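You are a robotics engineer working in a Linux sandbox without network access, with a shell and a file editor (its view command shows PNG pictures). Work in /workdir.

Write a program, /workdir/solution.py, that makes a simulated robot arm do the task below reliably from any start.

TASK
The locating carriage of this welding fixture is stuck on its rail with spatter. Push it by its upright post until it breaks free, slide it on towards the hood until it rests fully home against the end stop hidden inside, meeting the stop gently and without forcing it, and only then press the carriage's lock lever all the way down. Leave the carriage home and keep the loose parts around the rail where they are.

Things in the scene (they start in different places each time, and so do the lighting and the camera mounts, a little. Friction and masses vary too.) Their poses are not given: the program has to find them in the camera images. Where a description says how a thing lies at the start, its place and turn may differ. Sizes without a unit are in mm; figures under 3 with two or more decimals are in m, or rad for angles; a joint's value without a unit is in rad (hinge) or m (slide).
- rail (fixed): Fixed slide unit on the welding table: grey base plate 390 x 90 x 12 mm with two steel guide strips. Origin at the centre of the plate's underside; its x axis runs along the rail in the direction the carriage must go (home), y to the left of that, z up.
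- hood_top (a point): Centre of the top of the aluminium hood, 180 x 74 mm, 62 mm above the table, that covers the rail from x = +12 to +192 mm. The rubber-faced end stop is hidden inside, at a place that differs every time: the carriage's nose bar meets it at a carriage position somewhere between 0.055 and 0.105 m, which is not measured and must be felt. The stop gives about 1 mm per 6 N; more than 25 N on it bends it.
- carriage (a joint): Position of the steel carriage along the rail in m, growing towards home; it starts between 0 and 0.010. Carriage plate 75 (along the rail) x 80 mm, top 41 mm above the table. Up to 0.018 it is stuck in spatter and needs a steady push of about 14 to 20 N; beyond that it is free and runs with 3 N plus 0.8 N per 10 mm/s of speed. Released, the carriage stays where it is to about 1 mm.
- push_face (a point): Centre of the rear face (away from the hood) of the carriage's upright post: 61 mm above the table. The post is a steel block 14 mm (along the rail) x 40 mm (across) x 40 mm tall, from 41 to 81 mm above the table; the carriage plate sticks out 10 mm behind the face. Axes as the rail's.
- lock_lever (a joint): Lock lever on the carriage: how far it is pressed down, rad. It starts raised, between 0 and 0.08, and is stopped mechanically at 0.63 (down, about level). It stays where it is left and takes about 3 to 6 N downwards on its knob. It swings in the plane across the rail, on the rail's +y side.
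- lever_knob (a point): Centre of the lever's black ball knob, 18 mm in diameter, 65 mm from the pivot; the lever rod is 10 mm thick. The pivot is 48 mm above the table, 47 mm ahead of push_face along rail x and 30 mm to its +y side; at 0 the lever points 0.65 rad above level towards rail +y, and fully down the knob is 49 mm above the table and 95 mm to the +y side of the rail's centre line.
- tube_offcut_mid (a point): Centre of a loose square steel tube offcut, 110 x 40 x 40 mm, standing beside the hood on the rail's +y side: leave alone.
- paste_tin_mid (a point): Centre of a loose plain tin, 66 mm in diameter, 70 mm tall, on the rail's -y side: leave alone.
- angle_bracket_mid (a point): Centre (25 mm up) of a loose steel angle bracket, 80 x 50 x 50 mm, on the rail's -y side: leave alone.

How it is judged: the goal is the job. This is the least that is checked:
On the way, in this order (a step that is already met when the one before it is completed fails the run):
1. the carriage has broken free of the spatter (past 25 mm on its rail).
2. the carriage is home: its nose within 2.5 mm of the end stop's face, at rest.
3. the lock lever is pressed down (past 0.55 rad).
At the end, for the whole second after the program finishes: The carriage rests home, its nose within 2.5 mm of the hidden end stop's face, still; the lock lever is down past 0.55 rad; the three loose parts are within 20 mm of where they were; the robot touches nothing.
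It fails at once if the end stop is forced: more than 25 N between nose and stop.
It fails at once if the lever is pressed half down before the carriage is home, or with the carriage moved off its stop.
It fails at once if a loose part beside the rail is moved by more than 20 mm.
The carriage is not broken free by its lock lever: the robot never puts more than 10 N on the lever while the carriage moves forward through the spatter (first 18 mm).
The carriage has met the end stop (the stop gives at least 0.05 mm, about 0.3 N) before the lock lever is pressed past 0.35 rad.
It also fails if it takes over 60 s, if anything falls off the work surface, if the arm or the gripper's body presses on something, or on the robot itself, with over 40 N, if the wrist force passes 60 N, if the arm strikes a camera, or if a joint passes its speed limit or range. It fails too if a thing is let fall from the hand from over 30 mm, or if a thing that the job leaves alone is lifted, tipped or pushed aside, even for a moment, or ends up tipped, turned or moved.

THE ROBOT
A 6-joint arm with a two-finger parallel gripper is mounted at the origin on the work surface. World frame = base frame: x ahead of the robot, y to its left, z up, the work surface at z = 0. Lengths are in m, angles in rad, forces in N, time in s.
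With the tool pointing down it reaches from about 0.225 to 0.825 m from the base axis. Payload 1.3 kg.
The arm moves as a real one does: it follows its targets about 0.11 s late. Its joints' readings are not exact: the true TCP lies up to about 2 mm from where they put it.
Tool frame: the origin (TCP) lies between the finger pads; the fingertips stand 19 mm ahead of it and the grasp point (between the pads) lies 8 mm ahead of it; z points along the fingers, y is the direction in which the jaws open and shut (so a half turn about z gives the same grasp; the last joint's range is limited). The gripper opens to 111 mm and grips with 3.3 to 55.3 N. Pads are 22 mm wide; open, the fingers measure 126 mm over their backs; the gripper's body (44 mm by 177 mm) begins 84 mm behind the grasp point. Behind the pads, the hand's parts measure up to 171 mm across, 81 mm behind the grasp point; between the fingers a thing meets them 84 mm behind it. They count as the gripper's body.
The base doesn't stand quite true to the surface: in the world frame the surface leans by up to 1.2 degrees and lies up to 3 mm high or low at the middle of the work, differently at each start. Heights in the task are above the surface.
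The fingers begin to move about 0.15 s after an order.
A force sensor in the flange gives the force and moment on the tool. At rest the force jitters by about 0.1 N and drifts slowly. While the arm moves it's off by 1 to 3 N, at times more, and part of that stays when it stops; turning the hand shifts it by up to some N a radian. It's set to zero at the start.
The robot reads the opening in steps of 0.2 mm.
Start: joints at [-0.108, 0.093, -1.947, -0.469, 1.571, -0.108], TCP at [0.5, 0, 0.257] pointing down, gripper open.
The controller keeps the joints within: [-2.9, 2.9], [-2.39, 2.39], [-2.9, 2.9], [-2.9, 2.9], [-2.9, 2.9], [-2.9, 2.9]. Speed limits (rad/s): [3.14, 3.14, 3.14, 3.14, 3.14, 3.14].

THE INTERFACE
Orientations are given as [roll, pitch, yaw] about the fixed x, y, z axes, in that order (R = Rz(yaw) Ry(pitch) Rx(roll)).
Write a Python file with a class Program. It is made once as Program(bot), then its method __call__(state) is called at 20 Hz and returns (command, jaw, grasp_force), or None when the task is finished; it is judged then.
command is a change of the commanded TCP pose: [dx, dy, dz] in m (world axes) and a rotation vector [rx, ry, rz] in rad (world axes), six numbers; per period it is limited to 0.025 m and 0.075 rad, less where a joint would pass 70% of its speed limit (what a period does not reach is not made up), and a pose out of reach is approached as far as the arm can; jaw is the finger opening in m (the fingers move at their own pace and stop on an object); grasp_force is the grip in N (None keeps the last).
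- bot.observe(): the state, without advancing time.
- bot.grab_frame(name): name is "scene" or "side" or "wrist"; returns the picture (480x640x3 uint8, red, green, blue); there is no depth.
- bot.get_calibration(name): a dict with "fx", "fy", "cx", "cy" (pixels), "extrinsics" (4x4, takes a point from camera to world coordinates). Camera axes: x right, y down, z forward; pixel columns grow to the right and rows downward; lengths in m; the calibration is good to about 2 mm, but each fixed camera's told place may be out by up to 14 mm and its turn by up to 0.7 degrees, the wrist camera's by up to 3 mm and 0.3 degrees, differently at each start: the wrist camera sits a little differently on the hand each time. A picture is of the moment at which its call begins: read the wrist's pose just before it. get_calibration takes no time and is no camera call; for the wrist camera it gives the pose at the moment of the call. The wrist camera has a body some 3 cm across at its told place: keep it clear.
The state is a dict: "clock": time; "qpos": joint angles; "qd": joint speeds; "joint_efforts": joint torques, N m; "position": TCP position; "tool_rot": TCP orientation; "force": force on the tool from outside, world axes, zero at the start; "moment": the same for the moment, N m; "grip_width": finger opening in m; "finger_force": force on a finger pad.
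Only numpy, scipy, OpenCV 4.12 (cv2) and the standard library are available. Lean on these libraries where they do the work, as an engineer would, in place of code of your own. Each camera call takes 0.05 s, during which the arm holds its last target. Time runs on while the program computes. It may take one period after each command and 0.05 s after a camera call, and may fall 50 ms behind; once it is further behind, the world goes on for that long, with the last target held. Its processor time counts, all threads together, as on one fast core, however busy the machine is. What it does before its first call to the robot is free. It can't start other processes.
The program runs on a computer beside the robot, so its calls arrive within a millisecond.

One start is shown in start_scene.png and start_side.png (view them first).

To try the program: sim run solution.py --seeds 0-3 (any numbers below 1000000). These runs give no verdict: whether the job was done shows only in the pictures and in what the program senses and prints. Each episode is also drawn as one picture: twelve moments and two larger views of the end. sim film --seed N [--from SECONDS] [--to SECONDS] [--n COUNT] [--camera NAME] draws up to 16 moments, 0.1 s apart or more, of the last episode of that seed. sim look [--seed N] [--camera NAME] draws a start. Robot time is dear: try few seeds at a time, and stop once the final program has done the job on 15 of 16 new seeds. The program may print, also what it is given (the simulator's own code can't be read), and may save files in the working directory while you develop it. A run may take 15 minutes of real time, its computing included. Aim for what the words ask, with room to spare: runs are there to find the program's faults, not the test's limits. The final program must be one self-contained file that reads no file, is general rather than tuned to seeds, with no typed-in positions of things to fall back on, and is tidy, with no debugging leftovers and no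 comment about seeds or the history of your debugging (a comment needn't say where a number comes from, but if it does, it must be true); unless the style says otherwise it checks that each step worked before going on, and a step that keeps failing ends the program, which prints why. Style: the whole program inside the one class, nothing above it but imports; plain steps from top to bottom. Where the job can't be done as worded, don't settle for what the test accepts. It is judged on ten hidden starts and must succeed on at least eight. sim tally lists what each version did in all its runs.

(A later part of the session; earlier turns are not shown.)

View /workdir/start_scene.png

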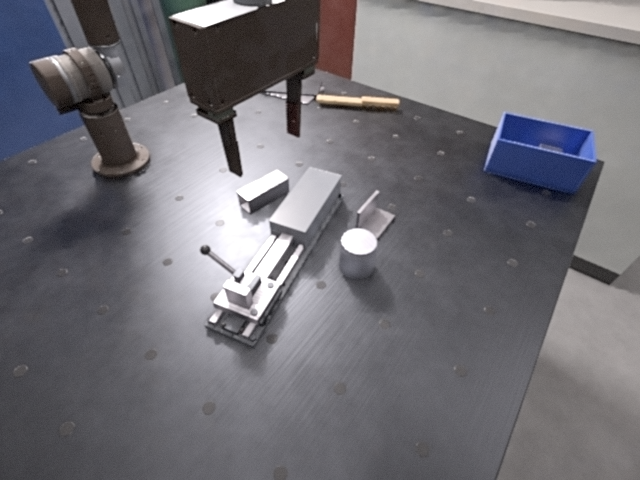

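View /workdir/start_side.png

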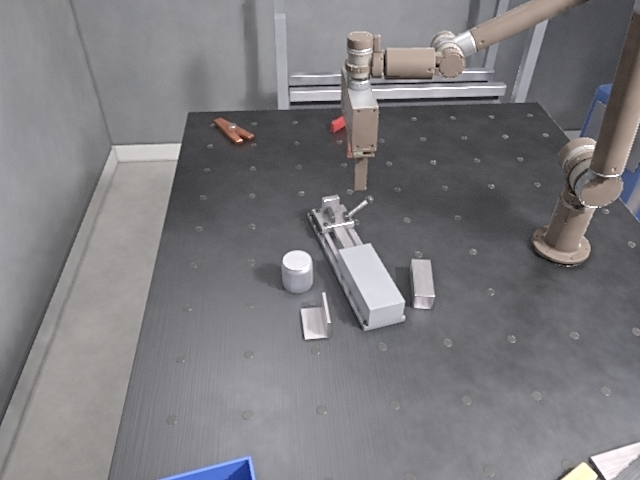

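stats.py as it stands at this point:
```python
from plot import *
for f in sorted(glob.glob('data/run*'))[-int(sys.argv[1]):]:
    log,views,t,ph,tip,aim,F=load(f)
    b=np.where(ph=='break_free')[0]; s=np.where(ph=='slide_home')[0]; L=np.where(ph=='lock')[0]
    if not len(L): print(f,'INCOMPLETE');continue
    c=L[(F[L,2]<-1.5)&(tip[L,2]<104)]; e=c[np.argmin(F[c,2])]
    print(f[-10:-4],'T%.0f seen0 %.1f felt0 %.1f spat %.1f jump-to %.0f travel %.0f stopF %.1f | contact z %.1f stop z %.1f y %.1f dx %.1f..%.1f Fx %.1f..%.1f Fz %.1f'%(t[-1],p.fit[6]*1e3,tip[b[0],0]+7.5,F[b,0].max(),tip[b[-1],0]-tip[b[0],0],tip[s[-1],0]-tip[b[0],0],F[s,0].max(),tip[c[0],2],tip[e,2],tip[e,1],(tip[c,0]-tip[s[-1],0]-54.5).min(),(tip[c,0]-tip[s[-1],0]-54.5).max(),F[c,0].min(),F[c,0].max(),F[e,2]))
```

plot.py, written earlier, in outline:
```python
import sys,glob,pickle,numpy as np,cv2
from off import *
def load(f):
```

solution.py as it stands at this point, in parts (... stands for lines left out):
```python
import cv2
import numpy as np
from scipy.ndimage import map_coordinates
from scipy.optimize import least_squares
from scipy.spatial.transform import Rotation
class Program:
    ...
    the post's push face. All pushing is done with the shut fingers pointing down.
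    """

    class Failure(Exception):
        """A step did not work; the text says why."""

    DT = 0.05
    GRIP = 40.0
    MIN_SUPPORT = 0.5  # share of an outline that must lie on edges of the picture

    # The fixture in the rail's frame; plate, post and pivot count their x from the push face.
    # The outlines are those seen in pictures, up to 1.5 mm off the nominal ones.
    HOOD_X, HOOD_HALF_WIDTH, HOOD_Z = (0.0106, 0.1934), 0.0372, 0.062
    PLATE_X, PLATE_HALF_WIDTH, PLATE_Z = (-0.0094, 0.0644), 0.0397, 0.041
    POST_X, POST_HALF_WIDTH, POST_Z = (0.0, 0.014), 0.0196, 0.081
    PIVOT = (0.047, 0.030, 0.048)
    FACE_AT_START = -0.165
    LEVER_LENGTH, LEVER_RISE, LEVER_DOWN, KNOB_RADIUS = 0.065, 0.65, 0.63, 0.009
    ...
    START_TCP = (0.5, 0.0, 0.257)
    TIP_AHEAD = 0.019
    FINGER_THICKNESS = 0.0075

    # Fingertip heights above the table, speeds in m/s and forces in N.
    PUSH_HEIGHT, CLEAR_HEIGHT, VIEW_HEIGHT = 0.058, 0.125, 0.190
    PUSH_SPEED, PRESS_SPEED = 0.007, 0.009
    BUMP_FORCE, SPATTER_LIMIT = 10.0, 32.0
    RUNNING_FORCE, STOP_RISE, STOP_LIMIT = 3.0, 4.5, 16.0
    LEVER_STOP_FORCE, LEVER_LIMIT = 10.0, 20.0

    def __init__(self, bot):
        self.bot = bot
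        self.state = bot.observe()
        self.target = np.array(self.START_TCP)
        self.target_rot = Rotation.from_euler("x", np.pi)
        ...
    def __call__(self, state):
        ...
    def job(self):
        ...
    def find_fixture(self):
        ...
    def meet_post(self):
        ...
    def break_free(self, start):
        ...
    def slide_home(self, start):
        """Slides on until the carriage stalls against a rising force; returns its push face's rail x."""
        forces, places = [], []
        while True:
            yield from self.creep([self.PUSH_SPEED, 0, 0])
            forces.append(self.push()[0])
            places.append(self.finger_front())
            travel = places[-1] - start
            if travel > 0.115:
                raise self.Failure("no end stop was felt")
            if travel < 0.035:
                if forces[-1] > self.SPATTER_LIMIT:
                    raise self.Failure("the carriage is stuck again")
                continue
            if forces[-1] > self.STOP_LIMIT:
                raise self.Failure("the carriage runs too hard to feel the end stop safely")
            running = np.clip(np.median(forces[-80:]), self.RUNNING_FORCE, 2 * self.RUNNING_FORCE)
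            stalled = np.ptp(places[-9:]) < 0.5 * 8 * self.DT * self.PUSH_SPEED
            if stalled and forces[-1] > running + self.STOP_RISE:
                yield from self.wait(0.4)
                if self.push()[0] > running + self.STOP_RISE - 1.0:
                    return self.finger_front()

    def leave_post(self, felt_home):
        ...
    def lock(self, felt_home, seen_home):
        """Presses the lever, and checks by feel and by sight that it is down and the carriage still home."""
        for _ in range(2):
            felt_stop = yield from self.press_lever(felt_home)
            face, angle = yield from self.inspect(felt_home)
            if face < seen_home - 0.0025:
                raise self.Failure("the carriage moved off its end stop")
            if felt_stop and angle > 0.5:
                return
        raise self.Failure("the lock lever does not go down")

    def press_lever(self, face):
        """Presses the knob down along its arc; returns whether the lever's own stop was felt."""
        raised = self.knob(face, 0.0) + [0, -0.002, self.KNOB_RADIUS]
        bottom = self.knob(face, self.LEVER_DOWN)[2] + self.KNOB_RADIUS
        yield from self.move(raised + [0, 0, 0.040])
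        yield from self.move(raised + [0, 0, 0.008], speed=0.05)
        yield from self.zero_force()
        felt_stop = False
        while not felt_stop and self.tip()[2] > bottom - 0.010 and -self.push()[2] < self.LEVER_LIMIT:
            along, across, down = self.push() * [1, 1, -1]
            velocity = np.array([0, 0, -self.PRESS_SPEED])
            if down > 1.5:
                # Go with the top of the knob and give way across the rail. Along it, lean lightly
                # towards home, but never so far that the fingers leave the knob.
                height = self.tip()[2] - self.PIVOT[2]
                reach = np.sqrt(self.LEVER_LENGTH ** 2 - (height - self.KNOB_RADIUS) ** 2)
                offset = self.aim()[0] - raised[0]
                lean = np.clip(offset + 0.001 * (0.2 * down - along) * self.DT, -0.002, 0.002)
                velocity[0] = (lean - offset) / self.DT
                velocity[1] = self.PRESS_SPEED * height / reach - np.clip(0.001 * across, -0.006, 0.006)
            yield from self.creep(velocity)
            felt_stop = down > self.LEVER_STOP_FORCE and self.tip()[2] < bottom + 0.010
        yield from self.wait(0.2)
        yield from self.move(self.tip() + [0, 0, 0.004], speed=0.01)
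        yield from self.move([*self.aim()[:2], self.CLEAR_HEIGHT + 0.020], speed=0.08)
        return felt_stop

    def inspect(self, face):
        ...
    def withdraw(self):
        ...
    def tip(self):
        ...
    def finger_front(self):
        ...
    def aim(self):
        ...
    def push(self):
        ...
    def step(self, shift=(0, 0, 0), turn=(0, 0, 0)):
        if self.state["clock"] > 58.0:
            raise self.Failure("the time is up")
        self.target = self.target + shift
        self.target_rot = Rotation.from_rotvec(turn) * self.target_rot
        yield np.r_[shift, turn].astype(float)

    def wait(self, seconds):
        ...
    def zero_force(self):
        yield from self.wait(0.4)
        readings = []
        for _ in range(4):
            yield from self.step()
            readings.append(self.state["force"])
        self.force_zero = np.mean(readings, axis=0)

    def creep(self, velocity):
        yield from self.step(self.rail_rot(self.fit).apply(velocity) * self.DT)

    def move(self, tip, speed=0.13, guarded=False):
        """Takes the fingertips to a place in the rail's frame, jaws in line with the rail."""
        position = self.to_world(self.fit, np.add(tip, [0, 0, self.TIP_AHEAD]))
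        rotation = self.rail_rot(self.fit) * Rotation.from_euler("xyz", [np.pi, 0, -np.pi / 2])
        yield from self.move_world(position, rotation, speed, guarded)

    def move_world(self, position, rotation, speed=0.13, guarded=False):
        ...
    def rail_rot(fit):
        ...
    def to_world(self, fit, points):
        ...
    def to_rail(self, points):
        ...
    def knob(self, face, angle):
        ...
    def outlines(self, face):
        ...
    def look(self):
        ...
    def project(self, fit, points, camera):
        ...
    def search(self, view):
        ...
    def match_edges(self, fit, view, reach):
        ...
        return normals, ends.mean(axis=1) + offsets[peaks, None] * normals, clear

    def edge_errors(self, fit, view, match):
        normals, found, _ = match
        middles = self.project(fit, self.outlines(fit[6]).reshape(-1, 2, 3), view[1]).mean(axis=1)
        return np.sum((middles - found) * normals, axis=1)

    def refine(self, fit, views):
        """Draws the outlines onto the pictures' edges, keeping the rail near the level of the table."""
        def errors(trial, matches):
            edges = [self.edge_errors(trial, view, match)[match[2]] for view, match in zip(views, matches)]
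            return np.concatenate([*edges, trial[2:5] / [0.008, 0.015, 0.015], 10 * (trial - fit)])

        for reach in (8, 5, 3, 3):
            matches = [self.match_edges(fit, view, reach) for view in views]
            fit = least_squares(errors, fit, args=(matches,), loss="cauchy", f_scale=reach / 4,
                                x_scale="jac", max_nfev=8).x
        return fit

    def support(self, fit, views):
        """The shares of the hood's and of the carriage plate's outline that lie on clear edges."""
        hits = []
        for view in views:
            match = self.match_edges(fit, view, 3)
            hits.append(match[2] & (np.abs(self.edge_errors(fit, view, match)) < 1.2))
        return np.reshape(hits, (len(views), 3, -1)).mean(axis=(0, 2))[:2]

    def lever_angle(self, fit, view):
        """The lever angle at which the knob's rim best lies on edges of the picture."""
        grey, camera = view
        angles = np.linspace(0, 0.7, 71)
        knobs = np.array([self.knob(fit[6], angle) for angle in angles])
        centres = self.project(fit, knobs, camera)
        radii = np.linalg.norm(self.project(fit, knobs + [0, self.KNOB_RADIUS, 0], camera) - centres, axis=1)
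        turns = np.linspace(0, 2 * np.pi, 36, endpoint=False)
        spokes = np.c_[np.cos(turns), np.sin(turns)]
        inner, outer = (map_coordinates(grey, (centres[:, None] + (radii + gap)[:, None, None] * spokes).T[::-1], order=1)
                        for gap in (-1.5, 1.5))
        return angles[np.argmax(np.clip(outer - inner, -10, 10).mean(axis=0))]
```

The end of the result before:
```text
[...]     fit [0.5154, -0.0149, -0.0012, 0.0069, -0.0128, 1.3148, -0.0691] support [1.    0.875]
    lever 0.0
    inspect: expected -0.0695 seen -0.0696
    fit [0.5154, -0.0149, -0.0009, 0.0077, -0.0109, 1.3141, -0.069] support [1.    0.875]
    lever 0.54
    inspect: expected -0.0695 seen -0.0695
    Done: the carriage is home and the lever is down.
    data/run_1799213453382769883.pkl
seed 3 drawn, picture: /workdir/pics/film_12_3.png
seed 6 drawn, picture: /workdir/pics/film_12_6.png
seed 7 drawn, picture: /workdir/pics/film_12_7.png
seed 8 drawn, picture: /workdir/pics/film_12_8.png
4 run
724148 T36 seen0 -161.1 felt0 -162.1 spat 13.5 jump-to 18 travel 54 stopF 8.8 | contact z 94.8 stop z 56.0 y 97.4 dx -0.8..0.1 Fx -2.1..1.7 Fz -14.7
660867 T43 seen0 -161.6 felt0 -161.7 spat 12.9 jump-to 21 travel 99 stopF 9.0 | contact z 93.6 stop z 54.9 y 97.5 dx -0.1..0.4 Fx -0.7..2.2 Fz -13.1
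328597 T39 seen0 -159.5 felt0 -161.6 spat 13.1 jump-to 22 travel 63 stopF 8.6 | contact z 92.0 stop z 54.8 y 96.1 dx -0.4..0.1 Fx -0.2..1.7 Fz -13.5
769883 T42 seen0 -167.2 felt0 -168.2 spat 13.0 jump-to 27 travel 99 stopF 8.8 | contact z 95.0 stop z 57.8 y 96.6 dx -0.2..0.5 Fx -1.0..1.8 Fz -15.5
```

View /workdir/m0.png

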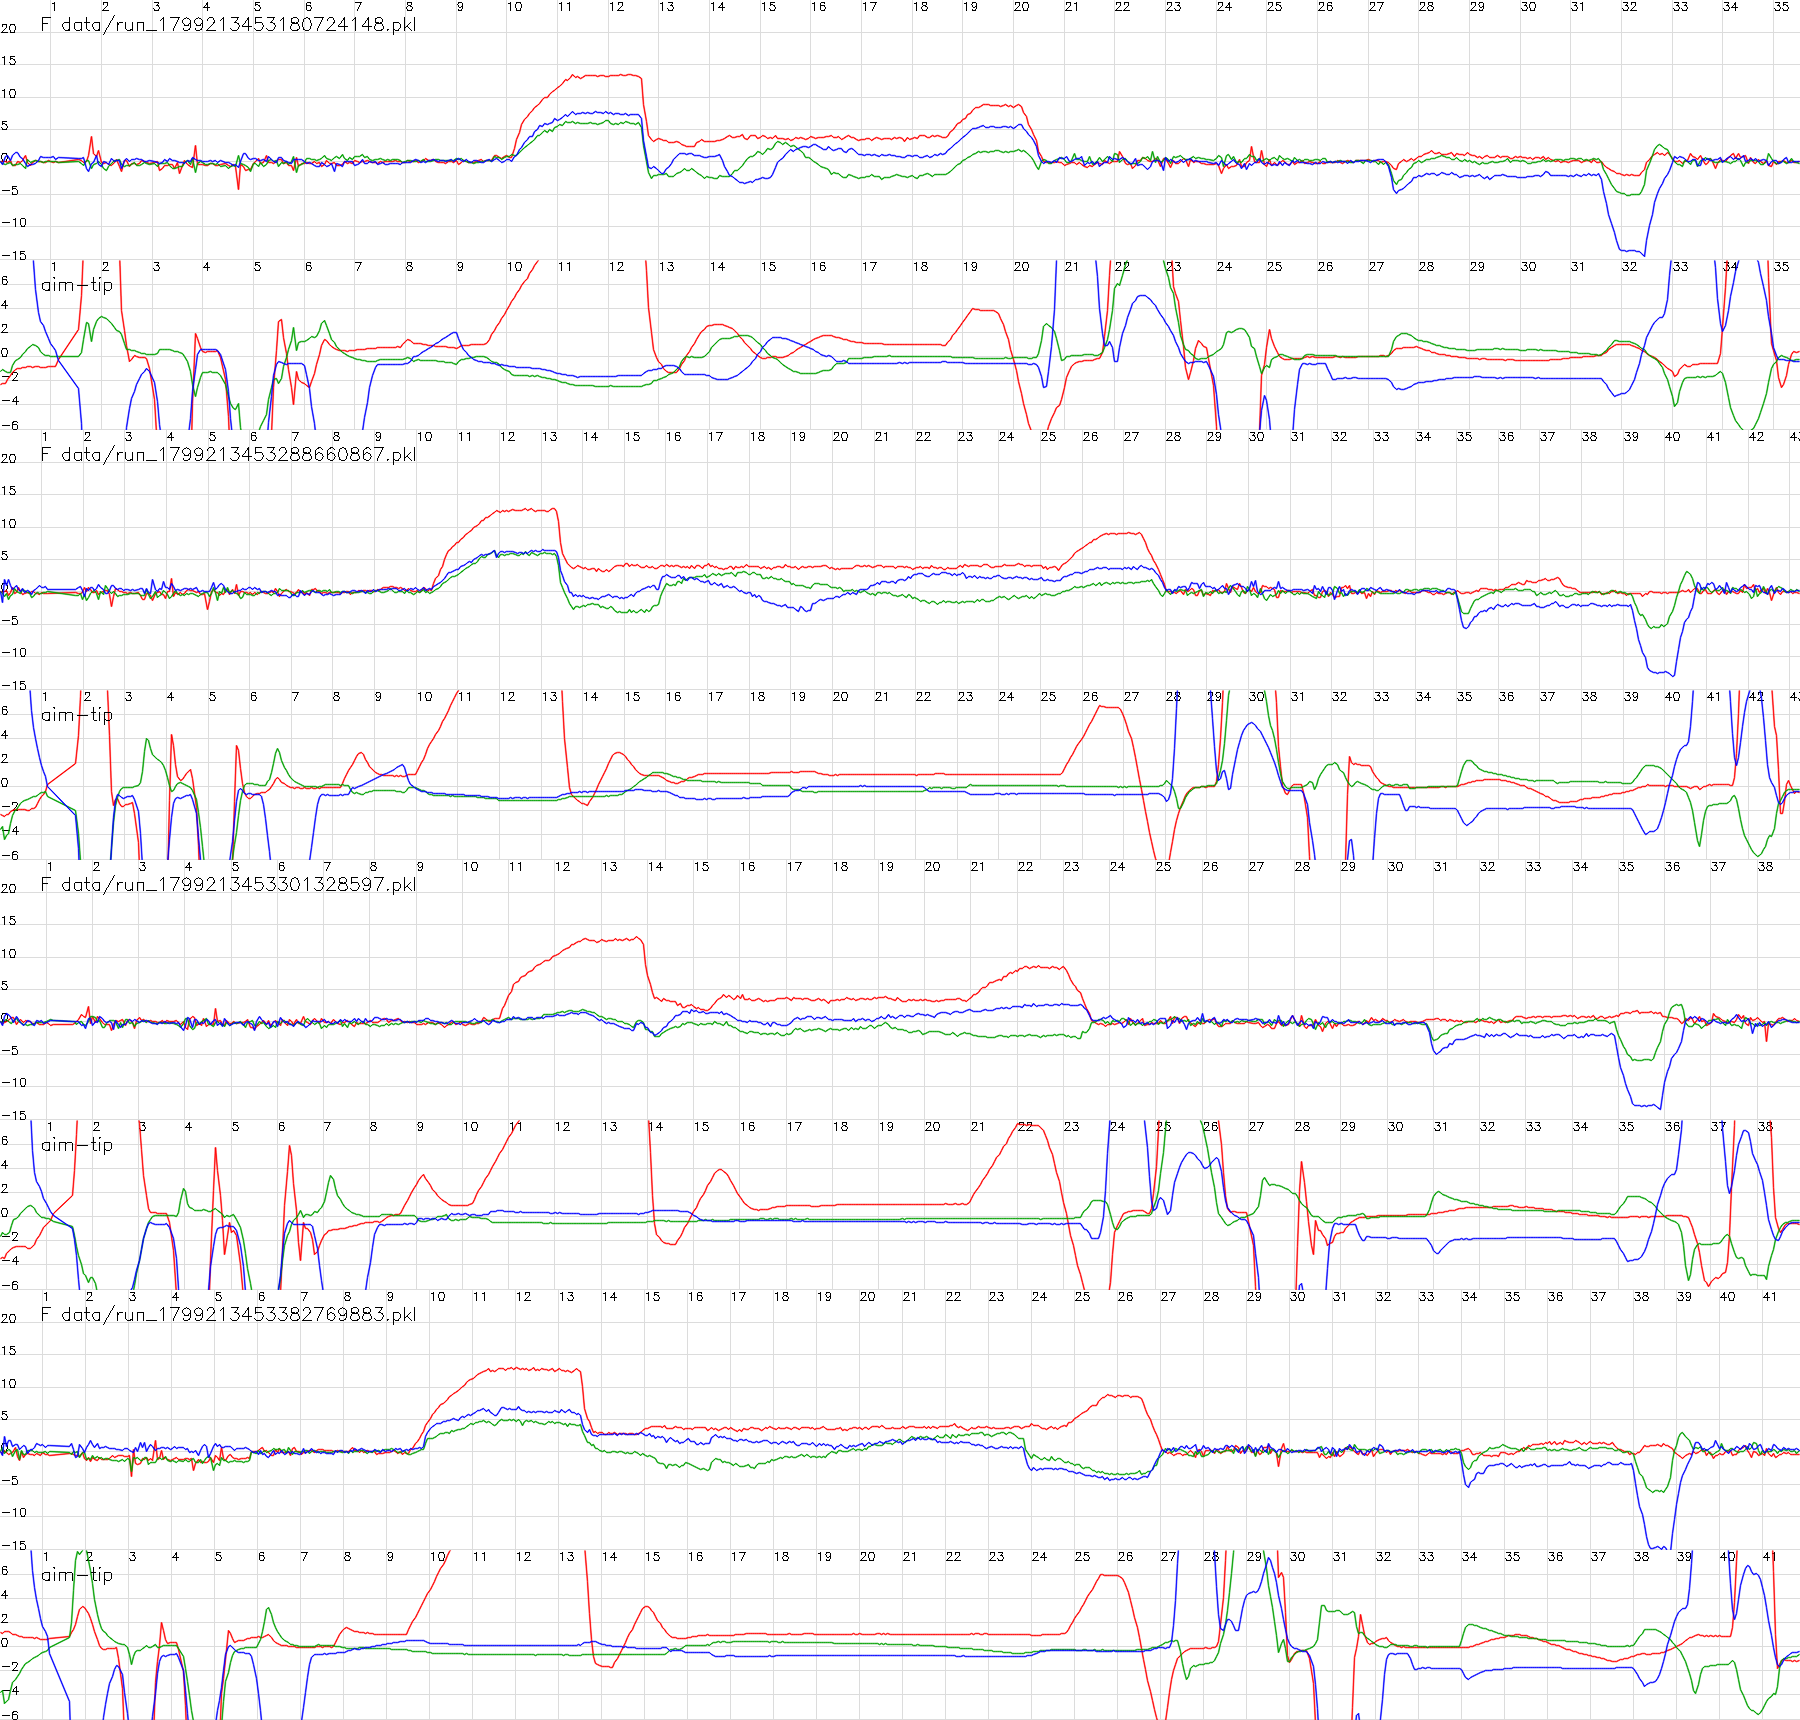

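```bash
cd /workdir; cat > ed.py <<'E'
s=open('solution.py').read()
def R(a,b):
    global s
    assert a in s,a
    s=s.replace(a,b)
R("            velocity = np.array([0, 0, -self.PRESS_SPEED])\n","            speed = self.PRESS_SPEED * np.clip(1.5 - down / 6.0, 0.35, 1.0)  # slower as the force builds\n            velocity = np.array([0, 0, -speed])\n")
R("velocity[1] = self.PRESS_SPEED * height","velocity[1] = speed * height")
R("LEVER_STOP_FORCE, LEVER_LIMIT = 10.0, 20.0","LEVER_STOP_FORCE, LEVER_LIMIT = 9.5, 20.0")
R("if felt_stop and angle > 0.5:","if felt_stop and angle > 0.45:  # the picture gives the angle only to about 0.1 rad")
R('''        if self.state["clock"] > 58.0:
            raise self.Failure("the time is up")
''','')
R('''    def creep(self, velocity):
''','''    def creep(self, velocity):
        """One period of slow motion in the rail's axes."""
        if self.state["clock"] > self.DEADLINE:
            raise self.Failure("the time is up")
''')
R("    GRIP = 40.0\n","    DEADLINE = 54.0  # leaves time to get clear\n    GRIP = 40.0\n")
R("            stalled = np.ptp(places[-9:]) < 0.5 * 8 * self.DT * self.PUSH_SPEED\n","            stalled = np.mean(np.diff(places[-9:])) < 0.5 * self.PUSH_SPEED * self.DT\n")
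R("            if travel < 0.035:\n","            if travel < 0.035 or len(places) < 9:  # the end stop is at least 45 mm from the start\n")
open('solution.py','w').write(s)
E
python3 ed.py; cat solution.py wrap.txt > dev.py; sim run dev.py --seeds 3; python3 stats.py 1; sed -n 1,260p solution.py
```

```text
seed 3: ran (37.15 s, 0.3 s of it while the program computed)
  peaks (forces smoothed over 0.04 s; joint_speed as a share of its limit): {'wrist_N': 16.1, 'joint_speed': 0.19}
  printed:
    fit [0.5099, 0.0746, -0.003, -0.0093, -0.0128, 1.8719, -0.1611] support [0.84375 0.84375]
    fit [0.5091, 0.0741, -0.0041, -0.0018, -0.0176, 1.8735, -0.1076] support [0.8125 0.9375]
    lever 0.05
    inspect: expected -0.1083 seen -0.1080
    fit [0.5091, 0.074, -0.0039, -0.0031, -0.0176, 1.8739, -0.1077] support [0.8125 0.9375]
    lever 0.62
    inspect: expected -0.1083 seen -0.1082
    Done: the carriage is home and the lever is down.
    data/run_1799213525014869321.pkl
seed 3 drawn, picture: /workdir/pics/film_13_3.png
1 run
869321 T36 seen0 -161.1 felt0 -162.1 spat 13.5 jump-to 18 travel 54 stopF 8.8 | contact z 94.8 stop z 56.3 y 97.5 dx -0.7..0.4 Fx -1.1..1.9 Fz -11.0
import cv2
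import numpy as np
from scipy.ndimage import map_coordinates
from scipy.optimize import least_squares
from scipy.spatial.transform import Rotation


class Program:
    """Frees the carriage, slides it home by feel and presses its lock lever.

    The fixture is found by fitting its edges to wrist pictures. A fit is the vector
    [x, y, z, roll, pitch, yaw, face]: the rail's pose in the world and the rail x of
    the post's push face. All pushing is done with the shut fingers pointing down.
    """

    class Failure(Exception):
        """A step did not work; the text says why."""

    DT = 0.05
    DEADLINE = 54.0  # leaves time to get clear
    GRIP = 40.0
    MIN_SUPPORT = 0.5  # share of an outline that must lie on edges of the picture

    # The fixture in the rail's frame; plate, post and pivot count their x from the push face.
    # The outlines are those seen in pictures, up to 1.5 mm off the nominal ones.
    HOOD_X, HOOD_HALF_WIDTH, HOOD_Z = (0.0106, 0.1934), 0.0372, 0.062
    PLATE_X, PLATE_HALF_WIDTH, PLATE_Z = (-0.0094, 0.0644), 0.0397, 0.041
    POST_X, POST_HALF_WIDTH, POST_Z = (0.0, 0.014), 0.0196, 0.081
    PIVOT = (0.047, 0.030, 0.048)
    FACE_AT_START = -0.165
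    LEVER_LENGTH, LEVER_RISE, LEVER_DOWN, KNOB_RADIUS = 0.065, 0.65, 0.63, 0.009

    # The robot: its commanded pose at the start, and its shut fingers.
    START_TCP = (0.5, 0.0, 0.257)
    TIP_AHEAD = 0.019
    FINGER_THICKNESS = 0.0075

    # Fingertip heights above the table, speeds in m/s and forces in N.
    PUSH_HEIGHT, CLEAR_HEIGHT, VIEW_HEIGHT = 0.058, 0.125, 0.190
    PUSH_SPEED, PRESS_SPEED = 0.007, 0.009
    BUMP_FORCE, SPATTER_LIMIT = 10.0, 32.0
    RUNNING_FORCE, STOP_RISE, STOP_LIMIT = 3.0, 4.5, 16.0
    LEVER_STOP_FORCE, LEVER_LIMIT = 9.5, 20.0

    def __init__(self, bot):
        self.bot = bot
        self.state = bot.observe()
        self.target = np.array(self.START_TCP)
        self.target_rot = Rotation.from_euler("x", np.pi)
        self.force_zero = np.zeros(3)
        self.fit = None
        self.steps = self.job()

    def __call__(self, state):
        self.state = state
        try:
            command = next(self.steps, None)
        except self.Failure as failure:
            print(f"Stopped: {failure}")
            return None
        return None if command is None else (command, 0.0, self.GRIP)

    # ------------------------------------------------------------------ the job

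    def job(self):
        yield from self.find_fixture()
        try:
            start = yield from self.meet_post()
            yield from self.break_free(start)
            felt_home = yield from self.slide_home(start)
            seen_home = yield from self.leave_post(felt_home)
            yield from self.lock(felt_home, seen_home)
        except self.Failure:
            yield from self.withdraw()
            raise
        print("Done: the carriage is home and the lever is down.")

    def find_fixture(self):
        """Finds the rail from above, then measures it from two closer places."""
        for shift in ([0, 0], [0.06, 0.08], [0.06, -0.08], [-0.08, 0]):
            yield from self.move_world(np.add(self.START_TCP, [*shift, 0.08]), self.target_rot)
            self.fit = self.search((yield from self.look()))
            if self.fit is not None:
                break
        else:
            raise self.Failure("the rail was not found in the wrist pictures")

        views = []
        for place in ([0.020, 0.040, self.VIEW_HEIGHT + 0.040], [-0.080, 0.040, self.VIEW_HEIGHT]):
            yield from self.move(place)
            views.append((yield from self.look()))
            self.fit = self.refine(self.fit, views)
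        if min(self.support(self.fit, views)) < self.MIN_SUPPORT:
            raise self.Failure("the closer pictures do not confirm the rail's pose")

    def meet_post(self):
        """Comes down behind the post and touches it; returns the rail x of its push face."""
        behind = self.fit[6] - self.FINGER_THICKNESS - 0.012
        yield from self.move([behind, 0, self.CLEAR_HEIGHT])
        yield from self.zero_force()
        yield from self.move([behind, 0, self.PUSH_HEIGHT], speed=0.05, guarded=True)
        yield from self.zero_force()
        while self.push()[0] < 5.0:
            if self.finger_front() > self.fit[6] + 0.012:
                raise self.Failure("the fingers did not meet the post")
            yield from self.creep([self.PUSH_SPEED, 0, 0])
        return self.finger_front()

    def break_free(self, start):
        """Pushes through the spatter until the force falls away."""
        peak = 0.0
        while self.finger_front() < start + 0.006 or self.push()[0] > 0.7 * peak:
            peak = max(peak, self.push()[0])
            if peak > self.SPATTER_LIMIT or self.finger_front() > start + 0.035:
                raise self.Failure("the carriage does not break free")
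            yield from self.creep([self.PUSH_SPEED, 0, 0])
        # The arm is wound up like a spring: take back half its lead so the carriage is not flung on.
        lead = self.aim()[0] - self.tip()[0]
        yield from self.move(self.aim() - [lead / 2, 0, 0])
        yield from self.wait(0.4)

    def slide_home(self, start):
        """Slides on until the carriage stalls against a rising force; returns its push face's rail x."""
        forces, places = [], []
        while True:
            yield from self.creep([self.PUSH_SPEED, 0, 0])
            forces.append(self.push()[0])
            places.append(self.finger_front())
            travel = places[-1] - start
            if travel > 0.115:
                raise self.Failure("no end stop was felt")
            if travel < 0.035 or len(places) < 9:  # the end stop is at least 45 mm from the start
                if forces[-1] > self.SPATTER_LIMIT:
                    raise self.Failure("the carriage is stuck again")
                continue
            if forces[-1] > self.STOP_LIMIT:
                raise self.Failure("the carriage runs too hard to feel the end stop safely")
            running = np.clip(np.median(forces[-80:]), self.RUNNING_FORCE, 2 * self.RUNNING_FORCE)
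            stalled = np.mean(np.diff(places[-9:])) < 0.5 * self.PUSH_SPEED * self.DT
            if stalled and forces[-1] > running + self.STOP_RISE:
                yield from self.wait(0.4)
                if self.push()[0] > running + self.STOP_RISE - 1.0:
                    return self.finger_front()

    def leave_post(self, felt_home):
        """Lets go of the post and checks that the carriage stayed; returns where its push face is seen."""
        behind = felt_home - self.FINGER_THICKNESS - 0.008
        yield from self.move([behind, 0, self.PUSH_HEIGHT], speed=0.012)
        yield from self.move([behind, 0, self.CLEAR_HEIGHT + 0.020], speed=0.08)
        seen_home, _ = yield from self.inspect(felt_home)
        if abs(seen_home - felt_home) > 0.008:
            raise self.Failure("the carriage is not seen where the end stop was felt")
        return seen_home

    def lock(self, felt_home, seen_home):
        """Presses the lever, and checks by feel and by sight that it is down and the carriage still home."""
        for _ in range(2):
            felt_stop = yield from self.press_lever(felt_home)
            face, angle = yield from self.inspect(felt_home)
            if face < seen_home - 0.0025:
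                raise self.Failure("the carriage moved off its end stop")
            if felt_stop and angle > 0.45:  # the picture gives the angle only to about 0.1 rad
                return
        raise self.Failure("the lock lever does not go down")

    def press_lever(self, face):
        """Presses the knob down along its arc; returns whether the lever's own stop was felt."""
        raised = self.knob(face, 0.0) + [0, -0.002, self.KNOB_RADIUS]
        bottom = self.knob(face, self.LEVER_DOWN)[2] + self.KNOB_RADIUS
        yield from self.move(raised + [0, 0, 0.040])
        yield from self.move(raised + [0, 0, 0.008], speed=0.05)
        yield from self.zero_force()
        felt_stop = False
        while not felt_stop and self.tip()[2] > bottom - 0.010 and -self.push()[2] < self.LEVER_LIMIT:
            along, across, down = self.push() * [1, 1, -1]
            speed = self.PRESS_SPEED * np.clip(1.5 - down / 6.0, 0.35, 1.0)  # slower as the force builds
            velocity = np.array([0, 0, -speed])
            if down > 1.5:
                # Go with the top of the knob and give way across the rail. Along it, lean lightly
                # towards home, but never so far that the fingers leave the knob.
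                height = self.tip()[2] - self.PIVOT[2]
                reach = np.sqrt(self.LEVER_LENGTH ** 2 - (height - self.KNOB_RADIUS) ** 2)
                offset = self.aim()[0] - raised[0]
                lean = np.clip(offset + 0.001 * (0.2 * down - along) * self.DT, -0.002, 0.002)
                velocity[0] = (lean - offset) / self.DT
                velocity[1] = speed * height / reach - np.clip(0.001 * across, -0.006, 0.006)
            yield from self.creep(velocity)
            felt_stop = down > self.LEVER_STOP_FORCE and self.tip()[2] < bottom + 0.010
        yield from self.wait(0.2)
        yield from self.move(self.tip() + [0, 0, 0.004], speed=0.01)
        yield from self.move([*self.aim()[:2], self.CLEAR_HEIGHT + 0.020], speed=0.08)
        return felt_stop

    def inspect(self, face):
        """Looks at the carriage near the given place; returns its push face's rail x and the lever's angle."""
        yield from self.move([face + 0.170, 0.070, self.VIEW_HEIGHT])
        view = yield from self.look()
        seen = self.refine(np.r_[self.fit[:6], face], [view])
        if min(self.support(seen, [view])) < self.MIN_SUPPORT:
            raise self.Failure("the carriage is not seen near where it was left")
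        return self.to_rail(self.to_world(seen, [seen[6], 0, self.PLATE_Z]))[0], self.lever_angle(seen, view)

    def withdraw(self):
        """Unloads the fingers and lifts them clear."""
        yield from self.move(self.tip() + [-0.003, 0, 0.003], speed=0.02)
        yield from self.move([*self.aim()[:2], self.VIEW_HEIGHT], speed=0.08)

    # ------------------------------------------------------------------ moving and feeling

    def tip(self):
        """Where the fingertips are, in the rail's frame."""
        return self.to_rail(self.state["position"]) - [0, 0, self.TIP_AHEAD]

    def finger_front(self):
        """The rail x of the finger face that pushes the post."""
        return self.tip()[0] + self.FINGER_THICKNESS

    def aim(self):
        """Where the fingertips are told to be, in the rail's frame."""
        return self.to_rail(self.target) - [0, 0, self.TIP_AHEAD]

    def push(self):
        """The force the fingers exert, in the rail's axes."""
        return self.rail_rot(self.fit).inv().apply(self.force_zero - self.state["force"])

    def step(self, shift=(0, 0, 0), turn=(0, 0, 0)):
        self.target = self.target + shift
        self.target_rot = Rotation.from_rotvec(turn) * self.target_rot
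        yield np.r_[shift, turn].astype(float)

    def wait(self, seconds):
        for _ in range(round(seconds / self.DT)):
            yield from self.step()

    def zero_force(self):
        yield from self.wait(0.4)
        readings = []
        for _ in range(4):
            yield from self.step()
            readings.append(self.state["force"])
        self.force_zero = np.mean(readings, axis=0)

    def creep(self, velocity):
        """One period of slow motion in the rail's axes."""
        if self.state["clock"] > self.DEADLINE:
            raise self.Failure("the time is up")
        yield from self.step(self.rail_rot(self.fit).apply(velocity) * self.DT)

    def move(self, tip, speed=0.13, guarded=False):
        """Takes the fingertips to a place in the rail's frame, jaws in line with the rail."""
        position = self.to_world(self.fit, np.add(tip, [0, 0, self.TIP_AHEAD]))
        rotation = self.rail_rot(self.fit) * Rotation.from_euler("xyz", [np.pi, 0, -np.pi / 2])
        yield from self.move_world(position, rotation, speed, guarded)

    def move_world(self, position, rotation, speed=0.13, guarded=False):
        shift = position - self.target
        turn = (rotation * self.target_rot.inv()).as_rotvec()
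        seconds = max(np.linalg.norm(shift) / speed, np.linalg.norm(turn) / 0.6, 0.3)
        progress = (1 - np.cos(np.linspace(0, np.pi, int(seconds / self.DT) + 2))) / 2
        for share in np.diff(progress):
```

```bash
cd /workdir; sed -i 's/            if down > 1.5:/            if down > 1.5 and self.tip()[2] < raised[2] + 0.004:/' solution.py; sim run solution.py --seeds 100-107
```

```text
seed 100: ran (44.99 s, 0.49 s of it while the program computed)
  peaks (forces smoothed over 0.04 s; joint_speed as a share of its limit): {'wrist_N': 18.4, 'joint_speed': 0.2}
  printed:
    Done: the carriage is home and the lever is down.
seed 101: ran (39.04 s, 0.49 s of it while the program computed)
  peaks (forces smoothed over 0.04 s; joint_speed as a share of its limit): {'wrist_N': 17.72, 'joint_speed': 0.19}
  printed:
    Done: the carriage is home and the lever is down.
seed 102: ran (14.75 s, 0.35 s of it while the program computed)
  peaks (forces smoothed over 0.04 s; joint_speed as a share of its limit): {'wrist_N': 1.72, 'joint_speed': 0.26}
  printed:
    Stopped: the fingers did not meet the post
seed 103: ran (42.91 s, 0.36 s of it while the program computed)
  peaks (forces smoothed over 0.04 s; joint_speed as a share of its limit): {'wrist_N': 16.42, 'joint_speed': 0.21}
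  printed:
    Done: the carriage is home and the lever is down.
seed 104: ran (39.99 s, 0.34 s of it while the program computed)
  peaks (forces smoothed over 0.04 s; joint_speed as a share of its limit): {'wrist_N': 13.29, 'joint_speed': 0.18}
  printed:
    Done: the carriage is home and the lever is down.
seed 105: ran (40.42 s, 0.32 s of it while the program computed)
  peaks (forces smoothed over 0.04 s; joint_speed as a share of its limit): {'wrist_N': 16.41, 'joint_speed': 0.21}
  printed:
    Done: the carriage is home and the lever is down.
seed 106: ran (44.3 s, 0.35 s of it while the program computed)
  peaks (forces smoothed over 0.04 s; joint_speed as a share of its limit): {'wrist_N': 14.5, 'joint_speed': 0.18}
  printed:
    Done: the carriage is home and the lever is down.
seed 107: ran (40.29 s, 0.19 s of it while the program computed)
  peaks (forces smoothed over 0.04 s; joint_speed as a share of its limit): {'wrist_N': 15.85, 'joint_speed': 0.21}
  printed:
    Done: the carriage is home and the lever is down.
seed 100 drawn, picture: /workdir/pics/film_21_100.png
seed 101 drawn, picture: /workdir/pics/film_21_101.png
seed 102 drawn, picture: /workdir/pics/film_21_102.png
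seed 103 drawn, picture: /workdir/pics/film_21_103.png
seed 104 drawn, picture: /workdir/pics/film_21_104.png
seed 105 drawn, picture: /workdir/pics/film_21_105.png
seed 106 drawn, picture: /workdir/pics/film_21_106.png
seed 107 drawn, picture: /workdir/pics/film_21_107.png
8 run
```

View /workdir/pics/film_21_102.png

```bash
cd /workdir; cat solution.py wrap.txt > dev.py; sim run dev.py --seeds 102; python3 -c "
from plot import *
log,views=pickle.load(open(sorted(glob.glob('data/run*'))[-1],'rb'))
f=log[-1]['fit']; g=p.search(views[0][1]); print(f,g,len(views))
cv2.imwrite('m0.png',np.vstack([np.hstack([draw(g,v[1]) for v in views[-3:]]),np.hstack([draw(f,v[1]) for v in views[-3:]])]))"
```

View /workdir/m0.png

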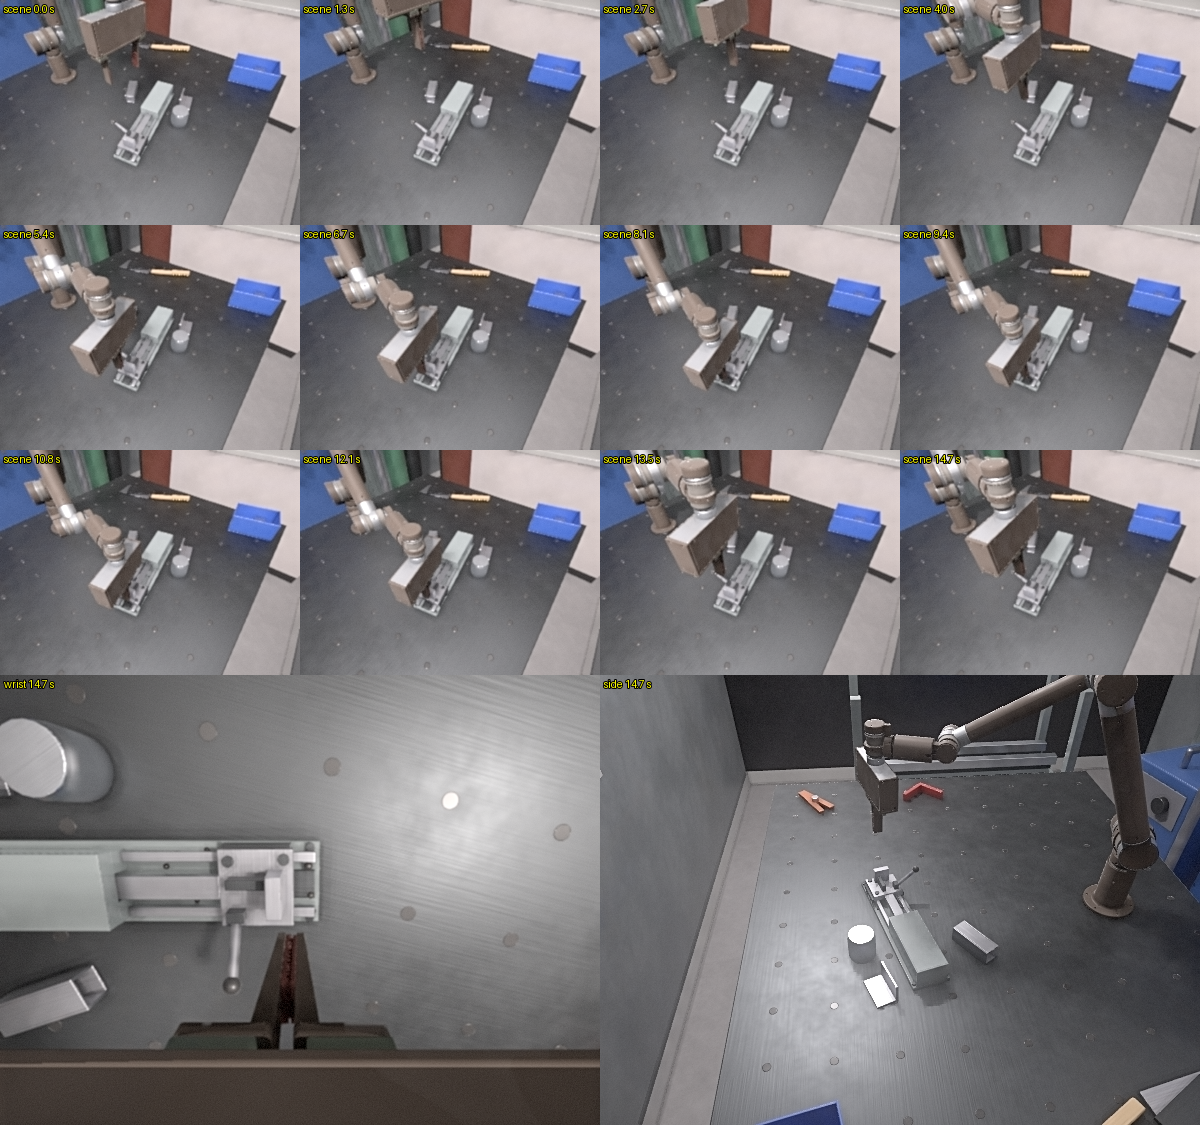

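```text
seed 102: ran (14.75 s, 0.35 s of it while the program computed)
  peaks (forces smoothed over 0.04 s; joint_speed as a share of its limit): {'wrist_N': 1.72, 'joint_speed': 0.26}
  printed:
    fit [0.5615, 0.0429, -0.0047, -0.0087, -0.0114, 1.8278, -0.1721] support [0.78125 0.78125]
    Stopped: the fingers did not meet the post
    data/run_1799213653416110401.pkl
seed 102 drawn, picture: /workdir/pics/film_22_102.png
1 run
[ 0.5615  0.0429 -0.0047 -0.0087 -0.0114  1.8278 -0.1721] [ 0.5659  0.0358  0.0148 -0.0926  0.0393  1.8118 -0.1613] 3
```

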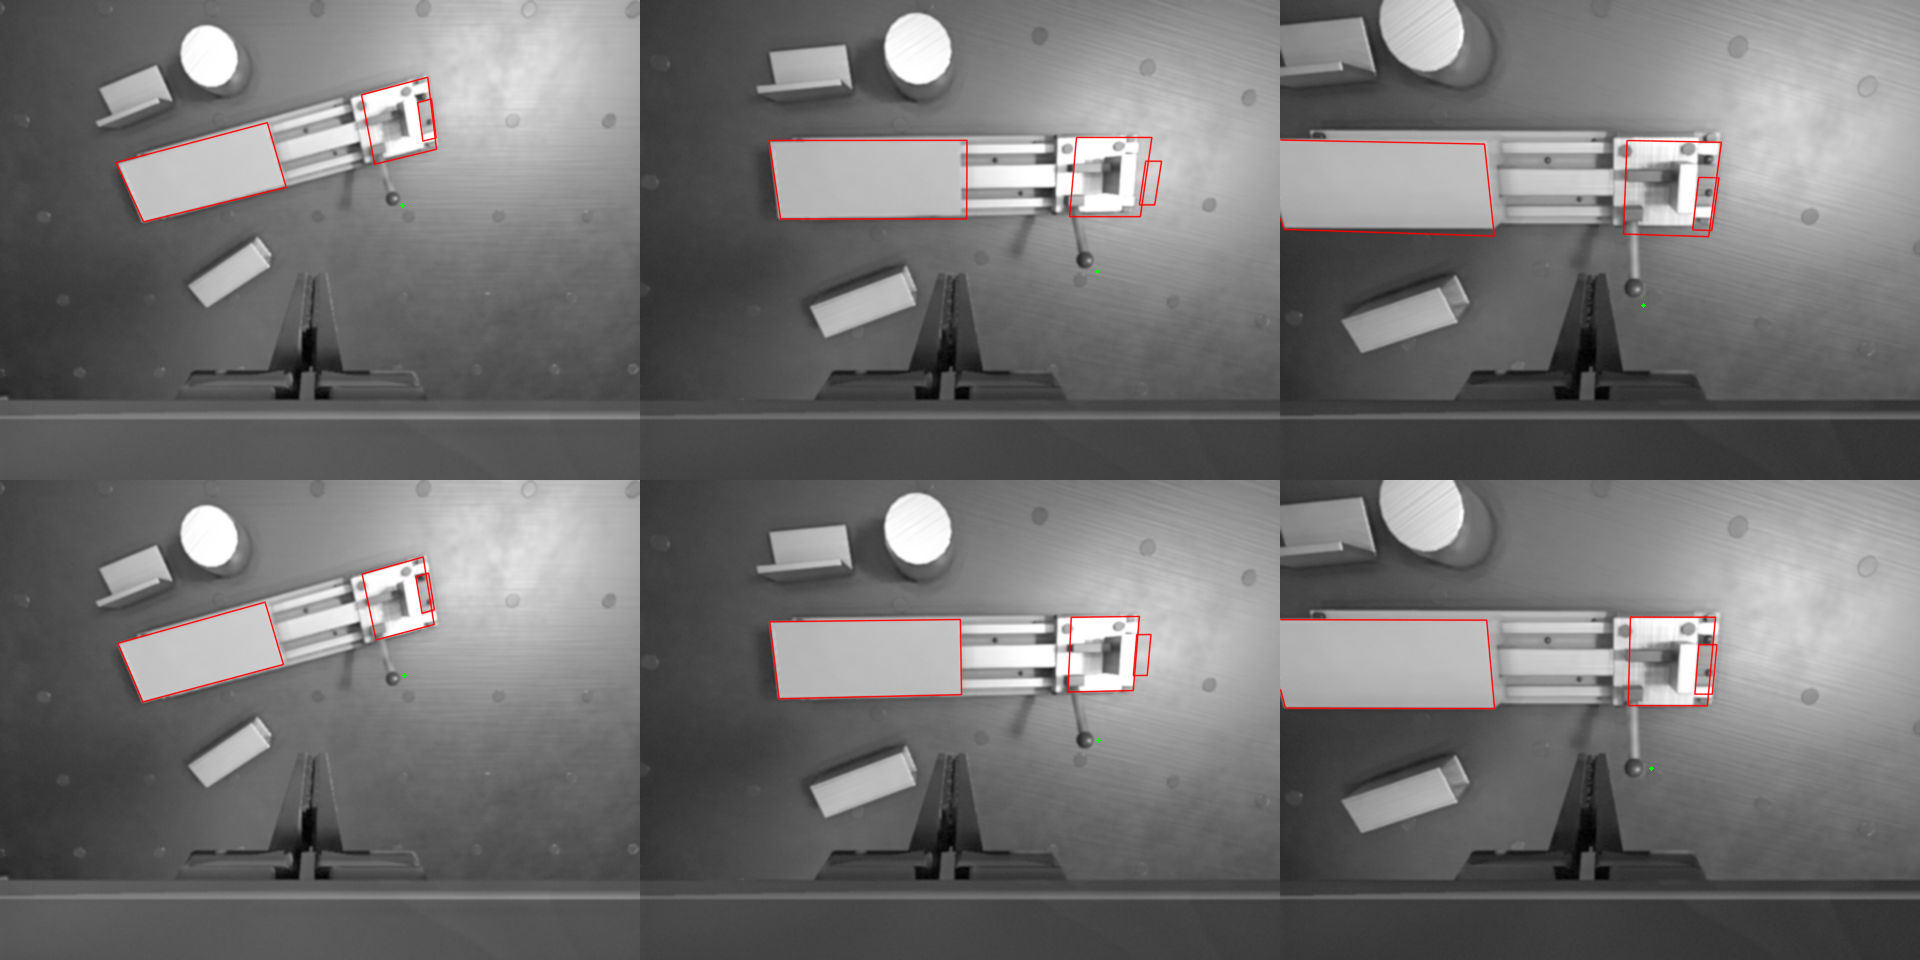

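```bash
cd /workdir; cat > ed.py <<'E'
s=open('solution.py').read()
def R(a,b):
    global s
    assert a in s,a
    s=s.replace(a,b)
R("FACE_AT_START = -0.165","FACE_AT_START = -0.162  # with the carriage in the middle of its starting range")
R('''            self.fit = self.refine(self.fit, views)
        if min''','''            self.fit = self.refine(self.fit, views)
        self.fit = self.place_carriage(self.fit, views, self.FACE_AT_START)
        if min''')
R("seen = self.refine(np.r_[self.fit[:6], face], [view])","seen = self.place_carriage(self.refine(np.r_[self.fit[:6], face], [view]), [view], face)")
R("self.fit[6] + 0.012:","self.fit[6] + 0.020:")
R('''            edges = [self.edge_errors(trial, view, match)[match[2]] for view, match in zip(views, matches)]
            return np.concatenate([*edges, trial[2:5] / [0.008, 0.015, 0.015], 10 * (trial - fit)])
''','''            edges = np.concatenate([self.edge_errors(trial, view, match)[match[2]]
                                    for view, match in zip(views, matches)])
            capped = scale * np.arctan(edges / scale)  # wrong matches count for little
            return np.r_[capped, trial[2:5] / [0.006, 0.012, 0.012], 10 * (trial - fit)]
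''')
R("def errors(trial, matches):","def errors(trial, matches, scale):")
R('''args=(matches,), loss="cauchy", f_scale=reach / 4,
                                x_scale="jac", max_nfev=8).x''','''args=(matches, reach / 3), x_scale="jac", max_nfev=8).x''')
R("def refine(self, fit, views):","def refine(self, fit, views, reaches=(8, 5, 3, 3)):")
R("for reach in (8, 5, 3, 3):","for reach in reaches:")
R('''    def support(self''','''    def place_carriage(self, fit, views, near):
        """Slides the carriage's outline along the rail to where its edges and its knob agree best."""
        def score(trial):
            total = 0.0
            for view in views:
                match = self.match_edges(trial, view, 3)
                closeness = match[2] * np.exp(-self.edge_errors(trial, view, match) ** 2)
                total += closeness.reshape(3, -1)[1:].mean() + self.knob_contrast(trial, view)[1].max() / 2
            return total

        trials = [np.r_[fit[:6], near + shift] for shift in np.linspace(-0.014, 0.014, 29)]
        return self.refine(max(trials, key=score), views, reaches=(3, 3))

    def support(self''')
R('''    def lever_angle(self, fit, view):
        """The lever angle at which the knob's rim best lies on edges of the picture."""
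''','''    def lever_angle(self, fit, view):
        angles, contrast = self.knob_contrast(fit, view)
        return angles[np.argmax(contrast)]

    def knob_contrast(self, fit, view):
        """Lever angles, and for each how clearly (up to 1) the knob's rim is darker than what lies around it."""
''')
R("return angles[np.argmax(np.clip(outer - inner, -10, 10).mean(axis=0))]","return angles, np.clip((outer - inner) / 10, -1, 1).mean(axis=0)")
R('''        inner, outer = (map_coordinates(grey, (centres[:, None] + (radii + gap)[:, None, None] * spokes).T[::-1], order=1)
                        for gap in (-1.5, 1.5))
''','''        rings = (centres[:, None] + (radii + gap)[:, None, None] * spokes for gap in (-1.5, 1.5))
        inner, outer = (map_coordinates(grey, ring.T[::-1], order=1) for ring in rings)
''')
R("angles = np.linspace(0, 0.7, 71)","angles = np.linspace(0, 0.7, 36)")
open('solution.py','w').write(s)
E
python3 ed.py; cat > reg.py <<'E'
from plot import *
rng=np.random.default_rng(0)
for f in sorted(glob.glob('data/run*')):
    log,views=pickle.load(open(f,'rb')); vs=[v[1] for v in views]; t=time.time()
    g=p.search(vs[0]); s0=p.support(g,vs[:1]); g0=g
    g=p.refine(g,vs[1:2]); g=p.refine(g,vs[1:3]); g=p.place_carriage(g,vs[1:3],p.FACE_AT_START); p.fit=g; t=time.time()-t
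    alt=[]
    for d in(-.014,-.008,.008,.014):
        h=g0.copy();h[6]=g[6]+d;h=p.refine(p.refine(h,vs[1:2]),vs[1:3]);alt.append(p.place_carriage(h,vs[1:3],g[6]+np.sign(d)*.006)[6]-g[6])
    out=''
    S=[l for l in log if l['ph']=='slide_home']
    if S:
        B=[l for l in log if l['ph']=='break_free']
        home=p.to_rail(S[-1]['position'])[0]+.0075
        for v in vs[3:]:
            for d in(-.005,.005):
                e=p.place_carriage(p.refine(np.r_[g[:6],home+d],[v]),[v],home+d)
                out+=' | %.1f %.2f %.2f'%((p.to_rail(p.to_world(e,[e[6],0,.041]))[0]-home)*1e3,p.lever_angle(e,v),min(p.support(e,[v])))
    print(f[-10:-4],g0[2:5],s0,g[2:],p.support(g,vs[1:3]),'%.2fs'%t,np.round(np.array(alt)*1e3,1),out)
cv2.imwrite('m0.png',np.hstack([draw(g,v) for v in vs[:3]]))
E
python3 reg.py
```

View /workdir/m0.png

```text
880738 [-0.0007  0.0101 -0.0002] [1.     0.9375] [-0.0016  0.0132 -0.0035  1.5223 -0.1634] [0.8438 0.9375] 0.79s [-0.1 -0.1 -0.  -0. ]  | 1.9 0.02 0.81 | 1.9 0.02 0.81 | 2.0 0.54 0.88 | 1.9 0.54 0.88
001076 [ 0.0011 -0.0055 -0.0012] [1. 1.] [-0.0026 -0.0067 -0.0091  1.8726 -0.1608] [0.875  0.9062] 0.95s [-0. -0. -0. -0.]  | 0.7 0.02 0.88 | 0.8 0.02 0.88 | 0.8 0.62 0.88 | 0.6 0.62 0.88
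023080 [-0.0004 -0.0003  0.0013] [1. 1.] [-0.0028 -0.0015 -0.0112  1.5597 -0.1651] [0.8438 0.9375] 1.23s [-0.1 -0.1 -0.   0. ]  | 0.7 0.00 0.81 | 0.8 0.00 0.81 | 0.9 0.56 0.81 | 0.8 0.56 0.81
033494 [-0.003  0.001  0.007] [1. 1.] [-0.0032 -0.0039 -0.0004  1.8152 -0.1672] [0.8438 0.9375] 1.16s [ 0.   0.  -0.  -0.1]  | 0.9 0.00 0.75 | 0.9 0.00 0.75 | 0.8 0.56 0.75 | 0.9 0.56 0.81
383753 [0.0024 0.0041 0.0011] [1.    0.875] [ 0.0001  0.0046  0.0049  1.2796 -0.1596] [0.875  0.9375] 0.81s [-0.   0.   0.  -0.1]  | 0.2 0.00 0.81 | 0.2 0.00 0.81 | -0.1 0.54 0.88 | -0.1 0.54 0.88
724148 [ 0.0011 -0.0055 -0.0012] [1. 1.] [-0.003  -0.0067 -0.0104  1.8721 -0.161 ] [0.8438 0.8438] 0.82s [-0.  -0.  -0.   0.1]  | 0.8 0.04 0.81 | 0.9 0.04 0.81 | 0.6 0.62 0.81 | 0.7 0.62 0.81
660867 [ 0.0057  0.0134 -0.0023] [1. 1.] [ 0.0036  0.0115 -0.0084  1.6151 -0.1616] [0.8438 0.9375] 0.87s [0.1 0.1 0.  0. ]  | -0.5 0.02 0.94 | -0.5 0.02 0.94 | -0.5 0.58 0.94 | -0.7 0.58 0.94
328597 [ 0.007   0.0002 -0.0022] [0.75 1.  ] [ 0.0047  0.0007 -0.0108  1.6394 -0.1595] [0.875  0.9375] 0.95s [-0.1 -0.2 -0.  -0.1]  | 1.8 0.06 0.88 | 1.6 0.06 0.88 | 1.7 0.62 0.81 | 1.7 0.62 0.81
769883 [0.0007 0.0046 0.0011] [1.     0.8125] [-0.0006  0.      0.0002  1.313  -0.1672] [0.7812 0.8125] 0.73s [-0.   0.  -0.  -0.1]  | -0.0 0.00 0.88 | 0.0 0.00 0.88 | 0.2 0.54 0.88 | 0.3 0.54 0.88
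869321 [ 0.0011 -0.0055 -0.0012] [1. 1.] [-0.003  -0.0067 -0.0104  1.8721 -0.161 ] [0.8438 0.8438] 0.79s [-0.  -0.  -0.   0.1]  | 0.8 0.04 0.81 | 0.9 0.04 0.81 | 0.8 0.62 0.81 | 0.7 0.62 0.81
110401 [ 0.0013 -0.0011 -0.0037] [0.8125 1.    ] [-0.005   0.0023 -0.0078  1.8293 -0.1581] [0.7812 0.9375] 0.69s [ 0.1  0.  -0.   0. ]
```

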